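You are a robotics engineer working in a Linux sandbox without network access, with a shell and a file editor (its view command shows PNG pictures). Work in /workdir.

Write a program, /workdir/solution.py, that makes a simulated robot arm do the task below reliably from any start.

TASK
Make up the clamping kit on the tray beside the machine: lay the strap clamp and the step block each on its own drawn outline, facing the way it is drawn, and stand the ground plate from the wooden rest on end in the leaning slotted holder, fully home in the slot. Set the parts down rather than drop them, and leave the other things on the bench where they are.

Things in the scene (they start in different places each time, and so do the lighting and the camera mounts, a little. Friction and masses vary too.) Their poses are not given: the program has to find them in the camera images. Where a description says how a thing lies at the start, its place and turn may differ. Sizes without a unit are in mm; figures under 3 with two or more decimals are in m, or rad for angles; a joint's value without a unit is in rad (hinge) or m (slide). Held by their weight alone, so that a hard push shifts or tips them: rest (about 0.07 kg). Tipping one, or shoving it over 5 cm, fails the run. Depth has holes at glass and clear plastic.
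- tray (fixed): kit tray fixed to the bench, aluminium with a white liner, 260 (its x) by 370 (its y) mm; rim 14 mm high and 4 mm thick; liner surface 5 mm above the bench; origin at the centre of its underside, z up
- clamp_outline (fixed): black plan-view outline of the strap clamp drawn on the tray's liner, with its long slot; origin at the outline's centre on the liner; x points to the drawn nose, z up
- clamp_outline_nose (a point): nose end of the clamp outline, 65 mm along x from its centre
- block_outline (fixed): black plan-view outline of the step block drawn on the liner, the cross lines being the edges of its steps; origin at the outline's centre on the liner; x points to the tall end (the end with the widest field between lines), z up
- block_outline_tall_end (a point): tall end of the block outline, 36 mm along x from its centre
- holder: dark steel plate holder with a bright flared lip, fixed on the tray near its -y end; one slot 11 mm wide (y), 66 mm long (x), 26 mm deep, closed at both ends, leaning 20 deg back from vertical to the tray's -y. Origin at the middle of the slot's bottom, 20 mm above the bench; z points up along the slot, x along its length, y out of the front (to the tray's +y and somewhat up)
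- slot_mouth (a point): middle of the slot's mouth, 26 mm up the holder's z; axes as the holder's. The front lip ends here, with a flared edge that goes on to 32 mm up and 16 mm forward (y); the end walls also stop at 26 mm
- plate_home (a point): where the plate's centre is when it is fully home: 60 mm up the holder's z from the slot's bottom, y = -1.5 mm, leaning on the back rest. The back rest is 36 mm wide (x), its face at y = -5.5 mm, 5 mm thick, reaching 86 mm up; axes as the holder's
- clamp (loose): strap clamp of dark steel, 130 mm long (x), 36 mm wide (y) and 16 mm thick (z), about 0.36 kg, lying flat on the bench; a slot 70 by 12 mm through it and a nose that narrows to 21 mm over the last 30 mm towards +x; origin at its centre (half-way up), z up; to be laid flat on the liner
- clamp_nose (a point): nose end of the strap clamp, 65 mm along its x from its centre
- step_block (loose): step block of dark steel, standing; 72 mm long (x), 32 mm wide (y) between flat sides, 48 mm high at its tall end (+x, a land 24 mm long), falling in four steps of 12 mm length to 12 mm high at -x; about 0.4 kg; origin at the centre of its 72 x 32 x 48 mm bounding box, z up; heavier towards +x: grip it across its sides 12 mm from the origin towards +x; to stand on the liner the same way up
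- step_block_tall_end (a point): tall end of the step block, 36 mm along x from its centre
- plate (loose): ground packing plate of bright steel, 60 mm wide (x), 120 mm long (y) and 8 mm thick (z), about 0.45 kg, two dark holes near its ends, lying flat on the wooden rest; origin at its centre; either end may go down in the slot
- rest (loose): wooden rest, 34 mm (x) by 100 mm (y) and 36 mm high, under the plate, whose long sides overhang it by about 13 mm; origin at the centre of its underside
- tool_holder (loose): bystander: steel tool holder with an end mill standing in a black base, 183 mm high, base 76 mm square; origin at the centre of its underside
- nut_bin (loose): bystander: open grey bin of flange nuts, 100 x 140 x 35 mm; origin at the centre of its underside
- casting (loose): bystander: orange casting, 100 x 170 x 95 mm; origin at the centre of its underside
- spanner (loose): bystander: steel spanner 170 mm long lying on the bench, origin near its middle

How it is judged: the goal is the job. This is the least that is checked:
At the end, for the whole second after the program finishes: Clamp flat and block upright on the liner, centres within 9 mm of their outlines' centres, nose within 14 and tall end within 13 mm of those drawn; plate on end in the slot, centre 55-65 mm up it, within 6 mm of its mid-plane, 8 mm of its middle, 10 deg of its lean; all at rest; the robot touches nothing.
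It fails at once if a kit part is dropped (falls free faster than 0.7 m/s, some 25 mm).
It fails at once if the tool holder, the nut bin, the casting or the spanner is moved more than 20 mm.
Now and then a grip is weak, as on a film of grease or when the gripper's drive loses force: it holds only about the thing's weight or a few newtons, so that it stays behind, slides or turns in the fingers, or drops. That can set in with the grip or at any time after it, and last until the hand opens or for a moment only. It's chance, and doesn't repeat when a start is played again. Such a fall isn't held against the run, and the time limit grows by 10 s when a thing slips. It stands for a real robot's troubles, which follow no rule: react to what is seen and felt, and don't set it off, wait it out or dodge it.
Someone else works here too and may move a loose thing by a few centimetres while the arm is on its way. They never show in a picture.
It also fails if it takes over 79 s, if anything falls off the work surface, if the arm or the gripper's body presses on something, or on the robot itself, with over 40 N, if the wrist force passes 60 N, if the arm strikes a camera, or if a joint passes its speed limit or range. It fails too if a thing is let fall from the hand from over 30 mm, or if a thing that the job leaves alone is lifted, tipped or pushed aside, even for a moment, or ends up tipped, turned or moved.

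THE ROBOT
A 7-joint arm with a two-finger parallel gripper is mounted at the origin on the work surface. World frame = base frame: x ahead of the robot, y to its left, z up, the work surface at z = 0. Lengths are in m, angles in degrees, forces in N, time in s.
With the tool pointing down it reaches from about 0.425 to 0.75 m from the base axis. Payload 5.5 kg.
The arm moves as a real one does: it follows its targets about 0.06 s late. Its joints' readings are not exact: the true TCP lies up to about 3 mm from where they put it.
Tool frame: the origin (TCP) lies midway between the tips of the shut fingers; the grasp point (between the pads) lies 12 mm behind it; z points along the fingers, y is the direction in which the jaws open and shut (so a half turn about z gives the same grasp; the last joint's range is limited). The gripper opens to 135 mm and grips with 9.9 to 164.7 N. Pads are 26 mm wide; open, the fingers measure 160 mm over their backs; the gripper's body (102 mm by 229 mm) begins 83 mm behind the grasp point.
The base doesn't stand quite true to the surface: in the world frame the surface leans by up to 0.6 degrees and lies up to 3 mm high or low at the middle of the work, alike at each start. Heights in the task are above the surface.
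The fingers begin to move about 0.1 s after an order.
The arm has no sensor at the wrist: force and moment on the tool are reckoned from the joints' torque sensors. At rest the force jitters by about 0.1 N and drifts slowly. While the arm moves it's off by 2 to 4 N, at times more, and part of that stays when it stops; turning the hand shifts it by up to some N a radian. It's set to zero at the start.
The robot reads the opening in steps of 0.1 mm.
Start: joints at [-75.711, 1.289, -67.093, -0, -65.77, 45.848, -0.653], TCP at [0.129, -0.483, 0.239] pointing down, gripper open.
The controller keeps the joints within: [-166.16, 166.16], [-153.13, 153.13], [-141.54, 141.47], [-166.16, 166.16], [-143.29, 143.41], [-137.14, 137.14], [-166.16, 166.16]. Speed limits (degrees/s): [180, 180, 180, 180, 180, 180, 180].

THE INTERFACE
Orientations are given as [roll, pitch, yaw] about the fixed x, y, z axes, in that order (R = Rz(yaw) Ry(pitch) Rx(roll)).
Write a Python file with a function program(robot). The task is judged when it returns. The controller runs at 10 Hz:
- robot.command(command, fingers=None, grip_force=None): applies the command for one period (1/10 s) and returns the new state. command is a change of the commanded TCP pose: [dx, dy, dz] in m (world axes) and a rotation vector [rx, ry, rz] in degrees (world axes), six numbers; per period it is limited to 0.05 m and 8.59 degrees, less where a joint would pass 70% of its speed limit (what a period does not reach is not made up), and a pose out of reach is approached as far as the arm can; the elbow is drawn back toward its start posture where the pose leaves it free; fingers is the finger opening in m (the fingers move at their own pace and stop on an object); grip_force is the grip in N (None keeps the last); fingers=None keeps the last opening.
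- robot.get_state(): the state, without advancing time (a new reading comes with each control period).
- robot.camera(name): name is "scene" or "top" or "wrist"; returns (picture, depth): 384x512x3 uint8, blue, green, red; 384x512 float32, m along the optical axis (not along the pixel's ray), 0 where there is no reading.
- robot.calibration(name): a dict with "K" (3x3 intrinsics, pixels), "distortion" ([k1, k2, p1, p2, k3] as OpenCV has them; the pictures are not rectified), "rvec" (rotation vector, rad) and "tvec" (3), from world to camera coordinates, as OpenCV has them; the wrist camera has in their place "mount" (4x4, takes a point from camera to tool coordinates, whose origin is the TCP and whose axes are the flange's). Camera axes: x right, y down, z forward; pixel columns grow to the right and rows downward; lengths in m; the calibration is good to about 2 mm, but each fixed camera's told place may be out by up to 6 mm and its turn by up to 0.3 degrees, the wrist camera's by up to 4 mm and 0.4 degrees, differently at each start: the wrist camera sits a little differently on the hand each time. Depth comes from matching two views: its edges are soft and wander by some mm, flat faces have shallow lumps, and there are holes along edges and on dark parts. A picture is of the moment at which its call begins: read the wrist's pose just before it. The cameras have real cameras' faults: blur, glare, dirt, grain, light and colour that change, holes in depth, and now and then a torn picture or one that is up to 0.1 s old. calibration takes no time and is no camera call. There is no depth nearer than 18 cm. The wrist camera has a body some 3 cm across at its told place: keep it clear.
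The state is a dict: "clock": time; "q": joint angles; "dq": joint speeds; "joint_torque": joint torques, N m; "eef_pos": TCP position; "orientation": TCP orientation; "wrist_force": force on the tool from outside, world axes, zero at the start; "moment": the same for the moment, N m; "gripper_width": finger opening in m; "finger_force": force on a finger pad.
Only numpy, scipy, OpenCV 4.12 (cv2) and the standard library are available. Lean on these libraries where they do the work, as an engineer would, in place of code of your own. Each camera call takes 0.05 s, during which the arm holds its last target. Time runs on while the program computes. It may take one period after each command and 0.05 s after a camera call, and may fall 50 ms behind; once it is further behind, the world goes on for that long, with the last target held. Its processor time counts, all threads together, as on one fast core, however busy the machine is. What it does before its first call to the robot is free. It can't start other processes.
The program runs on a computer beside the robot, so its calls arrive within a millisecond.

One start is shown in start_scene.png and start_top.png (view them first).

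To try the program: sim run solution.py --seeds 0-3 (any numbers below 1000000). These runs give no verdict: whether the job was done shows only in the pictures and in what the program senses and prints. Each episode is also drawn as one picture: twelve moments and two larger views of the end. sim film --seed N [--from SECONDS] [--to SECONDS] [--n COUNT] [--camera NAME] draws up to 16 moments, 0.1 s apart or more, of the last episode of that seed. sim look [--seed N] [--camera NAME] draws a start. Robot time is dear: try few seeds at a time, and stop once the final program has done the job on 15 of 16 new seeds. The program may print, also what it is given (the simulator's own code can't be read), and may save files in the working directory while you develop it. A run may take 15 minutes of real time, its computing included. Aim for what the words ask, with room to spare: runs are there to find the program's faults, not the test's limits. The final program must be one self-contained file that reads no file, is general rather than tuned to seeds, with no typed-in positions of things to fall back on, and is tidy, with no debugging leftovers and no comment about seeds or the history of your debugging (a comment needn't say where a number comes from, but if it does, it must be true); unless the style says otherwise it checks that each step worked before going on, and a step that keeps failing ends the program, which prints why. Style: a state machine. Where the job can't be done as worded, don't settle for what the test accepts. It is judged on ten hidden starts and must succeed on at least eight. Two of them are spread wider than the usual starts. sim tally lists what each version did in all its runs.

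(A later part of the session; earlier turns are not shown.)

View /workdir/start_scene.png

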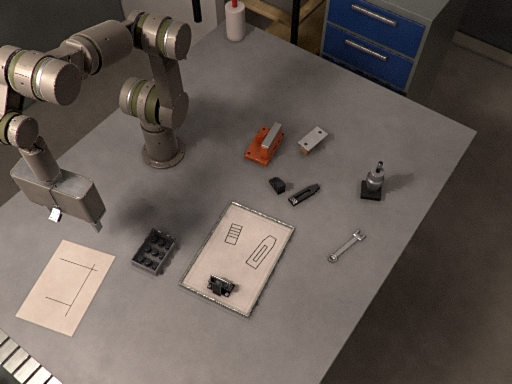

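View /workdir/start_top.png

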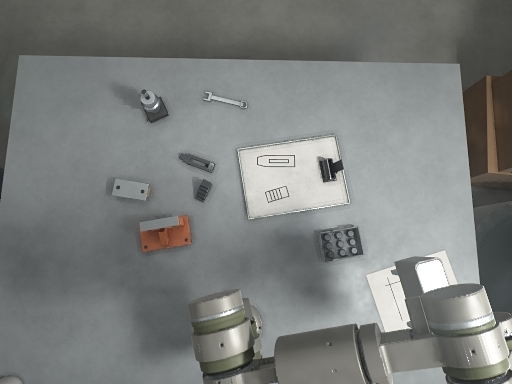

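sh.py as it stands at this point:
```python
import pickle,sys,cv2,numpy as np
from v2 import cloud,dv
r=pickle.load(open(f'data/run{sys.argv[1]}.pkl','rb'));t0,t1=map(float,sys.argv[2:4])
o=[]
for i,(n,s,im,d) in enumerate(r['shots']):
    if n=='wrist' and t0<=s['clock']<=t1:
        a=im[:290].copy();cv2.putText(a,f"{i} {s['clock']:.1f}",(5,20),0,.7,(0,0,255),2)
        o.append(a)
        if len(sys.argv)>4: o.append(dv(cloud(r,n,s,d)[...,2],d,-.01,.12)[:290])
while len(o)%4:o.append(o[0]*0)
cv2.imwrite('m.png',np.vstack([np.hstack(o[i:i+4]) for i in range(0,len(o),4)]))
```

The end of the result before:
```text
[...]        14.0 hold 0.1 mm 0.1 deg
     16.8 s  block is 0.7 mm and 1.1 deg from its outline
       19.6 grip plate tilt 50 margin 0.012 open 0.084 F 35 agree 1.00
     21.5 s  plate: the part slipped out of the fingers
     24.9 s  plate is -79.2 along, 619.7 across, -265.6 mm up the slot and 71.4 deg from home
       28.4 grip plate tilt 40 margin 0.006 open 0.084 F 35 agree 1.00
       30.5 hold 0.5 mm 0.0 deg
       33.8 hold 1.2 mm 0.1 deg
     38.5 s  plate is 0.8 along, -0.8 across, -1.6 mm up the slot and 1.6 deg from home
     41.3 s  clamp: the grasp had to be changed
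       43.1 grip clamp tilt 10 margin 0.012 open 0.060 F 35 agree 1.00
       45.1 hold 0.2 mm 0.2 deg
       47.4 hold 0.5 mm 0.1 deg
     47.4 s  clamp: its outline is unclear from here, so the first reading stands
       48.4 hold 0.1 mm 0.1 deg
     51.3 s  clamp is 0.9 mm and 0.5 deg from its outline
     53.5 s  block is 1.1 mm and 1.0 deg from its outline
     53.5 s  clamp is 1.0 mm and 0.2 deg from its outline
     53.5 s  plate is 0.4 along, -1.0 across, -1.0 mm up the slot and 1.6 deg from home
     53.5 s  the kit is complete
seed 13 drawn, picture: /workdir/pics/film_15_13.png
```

```bash
cd /workdir; cat > lg.py <<'E'
import pickle,sys,numpy as np
np.set_printoptions(suppress=True,linewidth=220)
r=pickle.load(open(f'data/run{sys.argv[1]}.pkl','rb'));t0,t1=map(float,sys.argv[2:4])
ev=list(r['ev'])
for c,k,s in r['log']:
    while ev and ev[0][0]<s['clock']:
        e=ev.pop(0)
        if t0<=e[0]<=t1: print('--',e[1],e[2])
    if t0<=s['clock']<=t1: print(f"{s['clock']:.2f}",np.round(np.array(c[:3])*1000,1),np.round(c[3:],1),np.round(s['eef_pos']*1000,1),np.round(s['wrist_force'],1),f"w{s['gripper_width']*1000:.1f} f{s['finger_force']:.1f}",np.round(s['q']).astype(int),int(abs(s['dq']).max()))
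E
python3 lg.py 3 22.6 24.2; python3 lg.py 13 20 22; python3 lg.py 3 44.4 52.5; python3 lg.py 3 0 60 | awk '$NF>105 && $1!="--"'; python3 sh.py 3 13 53
```

View /workdir/m.png

```text
22.61 [ 0.   0.  -8.3] [ 0. -0.  0.] [585.  254.4  20.9] [-1.8 -1.7 -1. ] w48.0 f0.0 [ 23  25 -68   0 -51  36  -9] 6
22.71 [ 0.  0. -5.] [0. 0. 0.] [584.5 254.2  13.5] [-1.9 -1.  -1.2] w48.0 f0.0 [ 23  25 -68   0 -51  36  -9] 3
22.81 [ 0.   0.  -1.7] [0. 0. 0.] [584.3 254.1  10.1] [-1.6 -0.5 -1.3] w48.0 f0.0 [ 23  25 -68   0 -51  35  -9] 1
22.91 [ 0.  0. -1.] [0. 0. 0.] [584.5 254.2   9.2] [-1.2 -0.6 -0.9] w48.0 f0.0 [ 23  25 -69   0 -51  35  -9] 0
23.01 [0. 0. 0.] [0. 0. 0.] [584.6 254.2   8.9] [-0.9 -0.7 -0.8] w48.0 f0.0 [ 23  25 -69   0 -51  35  -9] 0
23.11 [0. 0. 0.] [0. 0. 0.] [584.6 254.2   8.8] [-0.9 -0.7 -0.9] w48.0 f0.0 [ 23  25 -69   0 -51  35  -9] 0
23.21 [0. 0. 0.] [0. 0. 0.] [584.7 254.2   8.8] [-3.1  3.5 -0.1] w35.8 f21.6 [ 23  25 -69   0 -51  35  -9] 2
23.31 [0. 0. 0.] [0. 0. 0.] [584.7 254.2   8.8] [-0.9 -0.1 -1.1] w35.6 f35.0 [ 23  25 -69   0 -51  35  -9] 0
-- lift clamp
23.41 [0.  0.  1.1] [-0. -0.  0.] [584.7 254.3   8.9] [-0.8 -0.2 -1.1] w35.6 f35.0 [ 23  25 -69   0 -51  35  -9] 0
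23.51 [0.  0.  3.3] [0. 0. 0.] [584.7 254.2   8.8] [-0.8 -0.3 -1.2] w35.6 f35.0 [ 23  25 -69   0 -51  35  -9] 0
23.61 [0.  0.  5.6] [0. 0. 0.] [585.  254.3  10.1] [ 0.5 -0.4 -5.5] w35.6 f35.0 [ 23  25 -68   0 -51  35  -9] 4
23.71 [0.  0.  5.6] [0. 0. 0.] [583.6 253.7  14.7] [-1.4  0.3 -4.7] w34.5 f34.7 [ 23  25 -68   0 -51  36  -9] 6
23.81 [0.  0.  3.3] [0. 0. 0.] [584.4 254.   22. ] [-1.7 -1.2 -1.2] w5.9 f0.0 [ 23  25 -67   0 -52  36  -9] 3
-- give_way clamp
23.91 [0.  0.  2.3] [-0.  0. -0.] [584.6 254.1  26.5] [-2.3 -1.  -0.9] w0.7 f0.0 [ 23  25 -67   0 -52  37  -9] 2
24.01 [0. 0. 7.] [0. 0. 0.] [584.3 254.   31.9] [-2.2 -1.  -1.4] w5.1 f0.0 [ 23  24 -67   0 -52  37  -9] 6
24.11 [ 0.   0.  11.7] [0. 0. 0.] [584.3 254.   42.2] [-1.4 -0.4 -2.5] w5.8 f0.0 [ 23  24 -66   0 -52  38  -9] 9
20.03 [-1.3  7.4 -6.4] [-0. -0.  0.] [563.9 326.5  52.7] [ 2.1 -1.2  0.3] w84.0 f0.0 [ -7  30 -77  47 -55  37  66] 7
20.13 [-1.3  7.4 -6.4] [-0.  0.  0.] [562.5 334.2  46.2] [ 2.3 -2.4  0.5] w84.0 f0.0 [ -7  30 -78  47 -55  36  66] 7
20.23 [-1.1  6.2 -5.3] [ 0. -0.  0.] [561.1 341.2  40.2] [ 1.4 -2.6  0.2] w84.0 f0.0 [ -6  30 -78  47 -54  35  65] 5
20.33 [-0.6  3.7 -3.2] [0. 0. 0.] [560.2 346.1  36. ] [ 2.7 -1.7  0.3] w84.0 f0.0 [ -6  30 -79  48 -54  35  65] 3
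20.43 [-0.2  1.2 -1.1] [0. 0. 0.] [559.8 348.5  34. ] [ 2.8 -1.7  0.5] w84.0 f0.0 [ -5  31 -79  48 -54  35  65] 1
20.53 [0. 0. 0.] [0. 0. 0.] [559.9 348.8  33.6] [ 3.3 -2.1  0.8] w84.0 f0.0 [ -5  31 -79  48 -54  35  65] 0
20.63 [0. 0. 0.] [0. 0. 0.] [559.9 348.8  33.6] [ 3.1 -2.   0.7] w71.5 f0.0 [ -5  31 -79  48 -54  35  65] 0
20.73 [0. 0. 0.] [0. 0. 0.] [559.8 348.8  33.6] [ 3.  -1.9  1. ] w59.7 f35.0 [ -5  31 -79  48 -54  35  65] 0
20.83 [0. 0. 0.] [0. 0. 0.] [559.9 348.8  33.6] [ 2.8 -1.9  0.6] w59.7 f35.0 [ -5  31 -79  48 -54  35  65] 0
-- lift plate
20.93 [0.  0.  1.1] [ 0.  0. -0.] [559.9 348.8  33.6] [ 2.8 -1.8  0.7] w59.7 f35.0 [ -5  31 -79  48 -54  35  65] 0
21.03 [0.  0.  3.3] [0. 0. 0.] [559.9 348.8  33.6] [ 2.8 -1.9  0.7] w59.7 f35.0 [ -5  31 -79  48 -54  35  65] 0
21.13 [0.  0.  5.6] [0. 0. 0.] [560.  348.9  34.9] [ 3.2 -1.5 -5.2] w59.7 f35.0 [ -5  30 -79  48 -54  35  66] 4
21.23 [0.  0.  5.6] [0. 0. 0.] [559.4 349.3  40.1] [ 1.7 -1.  -5.5] w59.7 f35.0 [ -5  30 -79  48 -54  35  66] 5
21.33 [0.  0.  3.3] [0. 0. 0.] [560.1 349.5  46.6] [ 3.5 -0.7 -4. ] w59.7 f35.0 [ -5  30 -78  48 -55  35  67] 3
21.43 [0.  0.  1.1] [0. 0. 0.] [559.7 349.7  51.1] [ 2.2 -0.3 -2. ] w59.5 f35.0 [ -5  29 -78  48 -55  35  67] 1
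-- check_hold plate
21.53 [0. 0. 0.] [0. 0. 0.] [559.7 349.8  53.1] [ 3.1 -1.1  1.4] w32.9 f0.0 [ -5  29 -78  48 -55  35  67] 0
-- give_way plate
21.63 [0.  0.  2.3] [0. 0. 0.] [559.8 349.8  54.6] [ 2.8 -0.9  0.5] w4.8 f0.0 [ -5  29 -78  48 -55  35  67] 2
21.73 [0. 0. 7.] [0. 0. 0.] [559.4 350.   59.4] [ 1.8 -1.2  0.5] w17.3 f0.0 [ -5  29 -78  48 -55  36  67] 5
21.83 [ 0.   0.  11.7] [0. 0. 0.] [559.4 350.   69.2] [ 3.1 -1.3 -0. ] w30.6 f0.0 [ -5  28 -78  48 -55  36  68] 8
21.93 [ 0.  0. 14.] [0. 0. 0.] [559.7 349.4  82.5] [ 2.6 -1.4  0.3] w32.6 f0.0 [ -5  27 -77  48 -56  36  69] 10
44.47 [0. 0. 0.] [0. 0. 0.] [ 545.7 -317.8  138.8] [-0.7 -0.7 -6.6] w59.7 f35.0 [ -5   9 -82 -31 -57  29  84] 0
44.57 [0. 0. 0.] [0. 0. 0.] [ 546.4 -317.9  138.3] [-0.9 -0.4 -6.6] w59.7 f35.0 [ -5   9 -82 -31 -57  29  84] 0
44.67 [0. 0. 0.] [0. 0. 0.] [ 546.9 -318.1  138. ] [-0.7 -0.4 -7. ] w59.7 f35.0 [ -5   9 -82 -31 -57  28  84] 0
44.82 [-0.  -0.6 -1.1] [ 0.  0. -0.] [ 547.4 -318.6  137.5] [-0.7 -0.  -6.9] w59.7 f35.0 [ -5   9 -82 -31 -57  28  84] 0
44.92 [-0.1 -1.8 -3.2] [ 0.  0. -0.] [ 548.6 -320.   136.5] [-1.4 -0.4 -6.8] w59.7 f35.0 [ -6   9 -82 -31 -57  28  84] 2
45.02 [-0.2 -3.1 -5.4] [ 0.   0.1 -0. ] [ 549.7 -322.6  133.2] [-1.  -0.2 -5.9] w59.7 f35.0 [ -6   9 -82 -31 -57  28  84] 3
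45.12 [-0.2 -4.3 -7.5] [ 0.1  0.1 -0. ] [ 548.6 -326.3  125.5] [-1.1 -1.  -7.4] w59.7 f35.0 [ -6  10 -83 -31 -56  27  84] 5
45.22 [-0.2 -3.1 -5.4] [ 0.   0.1 -0. ] [ 547.3 -329.9  117.6] [ 0.3 -1.5 -7.7] w59.7 f35.0 [ -7  10 -83 -31 -56  27  84] 3
45.32 [-0.1 -1.8 -3.2] [ 0.  0. -0.] [ 546.7 -332.3  112.8] [-0.1 -0.3 -7.7] w59.7 f35.0 [ -7  10 -83 -31 -56  27  84] 2
45.42 [-0.  -0.6 -1.1] [ 0.  0. -0.] [ 546.5 -333.1  110.6] [-0.5  6.7 -3.4] w59.7 f35.0 [ -7  10 -83 -31 -56  27  84] 0
45.52 [0. 0. 0.] [0. 0. 0.] [ 546.7 -332.9  110.1] [-0.7  5.4 -4.2] w59.7 f35.0 [ -7  10 -83 -31 -56  27  84] 0
45.62 [-0.   0.5 -1.4] [0. 0. 0.] [ 546.5 -332.8  109.6] [ 0.2  9.  -2.3] w59.7 f35.0 [ -7  10 -84 -31 -56  27  84] 1
45.72 [-0.   0.5 -1.4] [0. 0. 0.] [ 546.6 -332.6  108.5] [-1.  18.   4.1] w59.7 f35.0 [ -7  10 -84 -31 -56  27  84] 0
45.82 [-0.   0.5 -1.4] [0. 0. 0.] [ 546.5 -332.1  107.2] [-0.6 18.5  4. ] w59.7 f35.0 [ -7  10 -84 -31 -55  26  84] 2
45.92 [-0.   0.5 -1.4] [0. 0. 0.] [ 546.5 -331.8  106.1] [-0.5 23.7  7.2] w59.7 f35.0 [ -7  10 -84 -31 -55  26  84] 1
46.02 [ 0.1 -1.7  4.9] [0. 0. 0.] [ 546.5 -331.6  105.8] [-1.1 19.7  4.8] w59.7 f35.0 [ -7  10 -84 -31 -55  26  84] 0
46.12 [ 0.  -0.3  0.9] [ 0. -0.  0.] [ 546.5 -331.6  105.7] [-0.4 20.1  2.3] w59.7 f35.0 [ -7  10 -84 -31 -55  26  84] 0
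46.22 [ 0.1 -1.   2.7] [ 0.  0. -0.] [ 546.7 -331.5  105.9] [-2.5 12.8 -5.3] w59.7 f35.0 [ -7  10 -84 -31 -55  26  83] 2
46.32 [ 0.1 -1.   2.7] [-0. -0. -0.] [ 548.1 -332.1  107.7] [-2.1 14.9 -5. ] w59.7 f35.0 [ -7  10 -84 -31 -55  26  83] 2
46.42 [ 0.  -0.3  0.9] [0. 0. 0.] [ 548.4 -332.6  109.2] [-0.7 14.2 -5.3] w59.7 f35.0 [ -7  10 -83 -31 -55  27  83] 0
-- carry plate
46.52 [0.  0.  2.9] [-0. -0. -0.] [ 548.6 -333.   110.5] [-0.6  8.5 -7. ] w59.7 f35.0 [ -7  10 -83 -31 -55  27  83] 2
46.62 [0.  0.  8.8] [ 0.  0. -0.] [ 549.3 -334.   115. ] [ 1.5 -0.8 -8.5] w59.7 f35.0 [ -7  10 -83 -31 -55  27  83] 8
46.72 [ 0.   0.  14.7] [0. 0. 0.] [ 547.4 -335.1  127.6] [-0.7 -1.1 -8.4] w59.7 f35.0 [ -7  10 -82 -31 -56  28  82] 15
46.82 [ 0.   0.  20.5] [ 0.  0. -0.] [ 547.  -336.1  148.7] [-0.1 -1.8 -7.4] w59.7 f35.0 [ -7   9 -80 -31 -56  30  81] 20
46.92 [-0.2  6.7 -3.2] [ 0. -0. -0.] [ 547.4 -335.1  161.2] [-1.5 -2.  -8.1] w59.7 f35.0 [ -7   9 -79 -31 -57  30  80] 4
47.02 [ -0.2   7.  -12.9] [-0.  0.  0.] [ 545.8 -328.   156.1] [-0.1 -1.  -3.8] w59.7 f35.0 [ -7   9 -80 -31 -57  30  82] 14
47.12 [-0.1  4.2 -7.7] [-0.  0.  0.] [ 544.  -320.9  144.5] [ 0.5 -1.1 -7.6] w59.7 f35.0 [ -6   9 -81 -31 -57  30  83] 9
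47.22 [-0.   1.4 -2.6] [-0.  0.  0.] [ 544.7 -317.   138.7] [ 0.3 -1.2 -7.7] w59.7 f35.0 [ -6   9 -82 -31 -57  29  83] 3
-- insert plate
-- check_hold plate
47.32 [0. 0. 0.] [0. 0. 0.] [ 545.  -315.8  137.2] [ 0.  -2.  -7.7] w59.7 f35.0 [ -5   9 -82 -31 -57  29  83] 0
47.42 [0. 0. 0.] [0. 0. 0.] [ 545.3 -315.6  137. ] [-0.  -2.  -7.3] w59.7 f35.0 [ -5   9 -82 -31 -57  29  83] 0
47.57 [ 0.  -0.5 -0.8] [-0.  0.  0.] [ 545.4 -315.5  136.5] [-0.2 -2.1 -7.3] w59.7 f35.0 [ -5   9 -82 -31 -57  29  83] 0
47.67 [ 0.  -1.6 -2.5] [-0.  0.  0.] [ 545.4 -315.5  135.3] [-0.5 -2.3 -7.2] w59.7 f35.0 [ -5   9 -82 -31 -57  29  84] 2
47.77 [ 0.  -2.7 -4.1] [-0.  0.  0.] [ 546.  -316.8  133.5] [-0.4 -1.2 -7.2] w59.7 f35.0 [ -6   9 -82 -31 -57  29  84] 3
47.87 [ 0.  -3.7 -5.8] [-0.  0.  0.] [ 547.2 -320.9  129.3] [ 0.8 -0.8 -6.1] w59.7 f35.0 [ -6   9 -83 -31 -56  28  84] 5
47.97 [ 0.  -3.7 -5.8] [-0.  0.  0.] [ 546.7 -325.5  122.5] [ 0.4 -0.3 -6.8] w59.7 f35.0 [ -6   9 -83 -31 -56  28  84] 4
48.07 [ 0.  -2.7 -4.1] [-0.  0.  0.] [ 546.1 -329.4  116.5] [ 0.  -0.9 -7.6] w59.7 f35.0 [ -7  10 -83 -31 -56  27  84] 3
48.17 [ 0.  -1.6 -2.5] [-0.  0.  0.] [ 545.9 -332.   112.9] [-0.8 -1.1 -7.3] w59.7 f35.0 [ -7  10 -84 -31 -56  27  84] 2
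48.27 [ 0.  -0.5 -0.8] [-0.  0.  0.] [ 545.8 -333.3  111.1] [-0.1  1.9 -5.5] w59.7 f35.0 [ -7  10 -84 -31 -55  27  84] 0
48.37 [0. 0. 0.] [0. 0. 0.] [ 545.9 -333.3  110.9] [-1.   6.6 -3. ] w59.7 f35.0 [ -7  10 -84 -31 -55  27  84] 0
48.47 [-0.   0.5 -1.4] [0. 0. 0.] [ 545.8 -333.2  110.6] [ 0.1  8.9 -1.1] w59.7 f35.0 [ -7  10 -84 -31 -55  27  84] 2
48.57 [-0.   0.5 -1.4] [0. 0. 0.] [ 545.8 -333.1  109.5] [-1.2 19.   4.5] w59.7 f35.0 [ -7  10 -84 -31 -55  27  84] 1
48.67 [-0.   0.5 -1.4] [0. 0. 0.] [ 545.9 -332.9  108.7] [-1.8 28.  10.6] w59.7 f35.0 [ -7  10 -84 -31 -55  27  84] 1
48.77 [ 0.1 -1.9  5.5] [0. 0. 0.] [ 545.9 -332.8  108.5] [-2.2 29.4  8.1] w59.7 f35.0 [ -7  10 -84 -31 -55  27  84] 0
48.87 [ 0.  -0.2  0.7] [ 0. -0. -0.] [ 545.9 -332.8  108.5] [-0.9 29.9  5.9] w59.7 f35.0 [ -7  10 -84 -31 -55  27  84] 0
48.97 [ 0.  -0.7  2. ] [ 0.  0. -0.] [ 546.  -332.8  108.7] [-4.  28.1 -2. ] w59.7 f35.0 [ -7  10 -84 -31 -55  27  84] 1
49.07 [ 0.  -0.7  2. ] [0. 0. 0.] [ 547.1 -333.2  110.1] [-3.1 23.1 -2.8] w59.7 f35.0 [ -7  10 -84 -31 -55  27  83] 1
49.17 [ 0.  -0.2  0.7] [0. 0. 0.] [ 547.9 -333.6  111.2] [-1. 23. -4.] w59.7 f35.0 [ -7  10 -84 -31 -55  27  83] 0
-- carry plate
49.27 [0.  0.  2.9] [ 0. -0. -0.] [ 548.1 -334.   112.6] [-1.5 16.5 -5. ] w59.7 f35.0 [ -7  10 -83 -31 -55  27  83] 2
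49.37 [0.  0.  8.8] [0. 0. 0.] [ 548.8 -335.1  117.1] [-0.1  2.  -6.6] w59.7 f35.0 [ -7  10 -83 -31 -55  27  83] 7
49.47 [  3.6  -5.2 -10.1] [-0.4 -0.   0.4] [ 548.7 -336.7  119.2] [ 1.4 15.5  7.9] w59.7 f35.0 [ -7  10 -83 -31 -55  27  83] 2
-- give_way plate
49.57 [0.  0.  1.4] [0. 0. 0.] [ 548.8 -338.2  118.1] [-2.5 18.4 -0.7] w59.7 f35.0 [ -8  10 -83 -31 -55  27  83] 0
49.67 [0.  0.  4.2] [0. 0. 0.] [ 548.8 -338.2  118.1] [-2.3 18.2 -0.7] w59.7 f35.0 [ -8  10 -83 -31 -55  27  83] 2
49.77 [0.  0.  6.9] [0. 0. 0.] [ 551.2 -338.8  121.1] [ 1.4  3.8 -5.7] w59.7 f35.0 [ -8  10 -82 -31 -55  27  82] 5
49.87 [0.  0.  6.9] [0. 0. 0.] [ 552.  -340.3  127.1] [ 1.1 -1.5 -8.4] w59.7 f35.0 [ -8  10 -82 -31 -55  28  82] 7
49.97 [  3.5  -5.1 -10.2] [-0.2  0.   0.3] [ 550.5 -343.3  130.5] [-0.1 11.7 -0.8] w59.7 f35.0 [ -8  10 -81 -31 -55  28  81] 2
-- give_way plate
50.07 [0.  0.  1.4] [-0. -0. -0.] [ 550.4 -345.   129.7] [-1.6 12.1 -2.1] w59.7 f35.0 [ -8  10 -81 -31 -55  28  81] 0
50.17 [0.  0.  4.2] [0. 0. 0.] [ 551.  -345.   130.3] [-1.3  9.3 -5.4] w59.7 f35.0 [ -8  10 -81 -31 -55  28  81] 3
50.27 [0.  0.  6.9] [0. 0. 0.] [ 553.8 -345.8  134.7] [ 0.8 -1.3 -7.8] w59.7 f35.0 [ -8  10 -81 -31 -55  28  81] 6
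50.37 [0.  0.  6.9] [0. 0. 0.] [ 554.2 -346.5  140.9] [ 0.7 -0.4 -8.4] w59.7 f35.0 [ -8  10 -80 -31 -55  29  81] 6
50.47 [0.  0.  4.2] [0. 0. 0.] [ 553.4 -346.9  147.5] [ 0.1 -1.4 -7. ] w59.7 f35.0 [ -8  10 -80 -31 -55  29  80] 4
50.57 [0.  0.  1.4] [0. 0. 0.] [ 553.4 -347.   151.5] [ 0.6 -1.4 -6.7] w59.7 f35.0 [ -8  10 -79 -31 -56  30  80] 1
-- carry plate
50.67 [0.  0.  2.8] [ 0. -0.  0.] [ 553.1 -347.1  154. ] [ 0.5 -0.9 -7.9] w59.7 f35.0 [ -8  10 -79 -31 -56  30  80] 2
50.77 [0.  0.  8.3] [ 0.  0. -0.] [ 552.7 -347.3  159.8] [ 0.5 -0.5 -7.9] w59.7 f35.0 [ -8  10 -79 -31 -56  30  80] 8
50.87 [-1.5  5.7  7.8] [ 0.1 -0.  -0.1] [ 551.2 -346.7  169.2] [-0.1 -1.9 -7.8] w59.7 f35.0 [ -8  10 -78 -31 -56  31  79] 7
50.97 [ -3.   11.6 -12.9] [ 0.2 -0.  -0.3] [ 549.5 -339.4  171.2] [ 2.1 -2.6 -2.7] w59.7 f35.0 [ -7   9 -78 -31 -56  31  80] 22
51.07 [ -1.8   6.8 -11.8] [ 0.1 -0.  -0.1] [ 545.4 -329.5  158.3] [ 0.4 -0.5 -5.1] w59.7 f35.0 [ -6   9 -80 -31 -57  31  82] 16
51.17 [-1.1  4.1 -7.1] [ 0.1  0.  -0.1] [ 545.  -321.9  145.9] [ 0.4 -0.7 -6.1] w59.7 f35.0 [ -6   9 -81 -31 -57  30  83] 9
51.27 [-0.4  1.4 -2.4] [ 0.  0. -0.] [ 544.6 -318.2  139.8] [-0.1 -1.  -7.2] w59.7 f35.0 [ -5   9 -82 -31 -57  29  83] 3
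-- insert plate
-- check_hold plate
51.37 [0. 0. 0.] [0. 0. 0.] [ 544.8 -317.3  138.4] [ 0.2 -1.1 -7.3] w59.7 f35.0 [ -5   9 -82 -31 -57  29  83] 0
51.47 [0. 0. 0.] [0. 0. 0.] [ 545.  -317.2  138.2] [ 0.3 -1.1 -7.9] w59.7 f35.0 [ -5   9 -82 -31 -57  29  83] 0
51.62 [ 0.  -0.6 -0.8] [-0.2 -0.   0. ] [ 545.2 -316.7  137.7] [-0.2 -1.  -7.4] w59.7 f35.0 [ -5   9 -82 -31 -57  29  84] 2
51.72 [ 0.1 -1.8 -2.5] [-0.6 -0.   0. ] [ 545.1 -315.   134.4] [-0.4 -0.7 -7.7] w59.7 f35.0 [ -5   9 -82 -31 -57  29  84] 6
51.82 [ 0.1 -3.  -4.1] [-0.9 -0.   0. ] [ 544.4 -317.3  131.8] [ 0.2  0.2 -7.4] w59.7 f35.0 [ -5   9 -83 -32 -57  28  85] 12
51.92 [ 0.2 -4.1 -5.8] [-1.3 -0.1  0. ] [ 544.6 -322.9  129.7] [ 0.1 -1.9 -6.1] w59.7 f35.0 [ -4   9 -84 -33 -57  28  86] 16
52.02 [ 0.2 -4.1 -5.8] [-1.3 -0.1  0. ] [ 545.9 -327.9  124.3] [-0.2 -0.8 -6.7] w59.7 f35.0 [ -4   9 -85 -35 -56  27  88] 15
52.12 [ 0.1 -3.  -4.1] [-0.9 -0.   0. ] [ 545.9 -331.8  118.3] [ 0.  -0.7 -6.7] w59.7 f35.0 [ -3  10 -86 -36 -56  26  89] 10
52.22 [ 0.1 -1.8 -2.5] [-0.6 -0.   0. ] [ 545.9 -334.2  114.1] [ 0.2 -0.5 -7.3] w59.7 f35.0 [ -3  10 -87 -37 -56  26  90] 6
52.32 [ 0.  -0.6 -0.8] [-0.2 -0.   0. ] [ 546.2 -335.1  112.2] [-0.8  7.8 -2.9] w59.7 f35.0 [ -3  10 -87 -37 -56  26  90] 2
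52.42 [0. 0. 0.] [0. 0. 0.] [ 546.4 -334.8  111.6] [-0.6  4.9 -4.6] w59.7 f35.0 [ -3  10 -87 -37 -56  26  90] 0
37.22 [ -1.4  29.3 -16.3] [-2.2 -0.1  0.2] [576.6 378.6 129.8] [-1.4 -0.5 -0.6] w84.0 f0.0 [ 51  65 -13 -32 -32  92 -59] 117
37.32 [-0.8 17.6 -9.8] [-1.3 -0.1  0.1] [575.5 400.5 116.5] [-1.  -1.  -1.4] w84.0 f0.0 [ 52  74  -5 -33 -21 104 -60] 126
37.42 [-0.3  5.9 -3.3] [-0.4 -0.   0. ] [573.8 412.3 110.9] [-1.6 -1.1 -0.9] w84.0 f0.0 [ 52  78  -2 -34  -8 116 -60] 124
```

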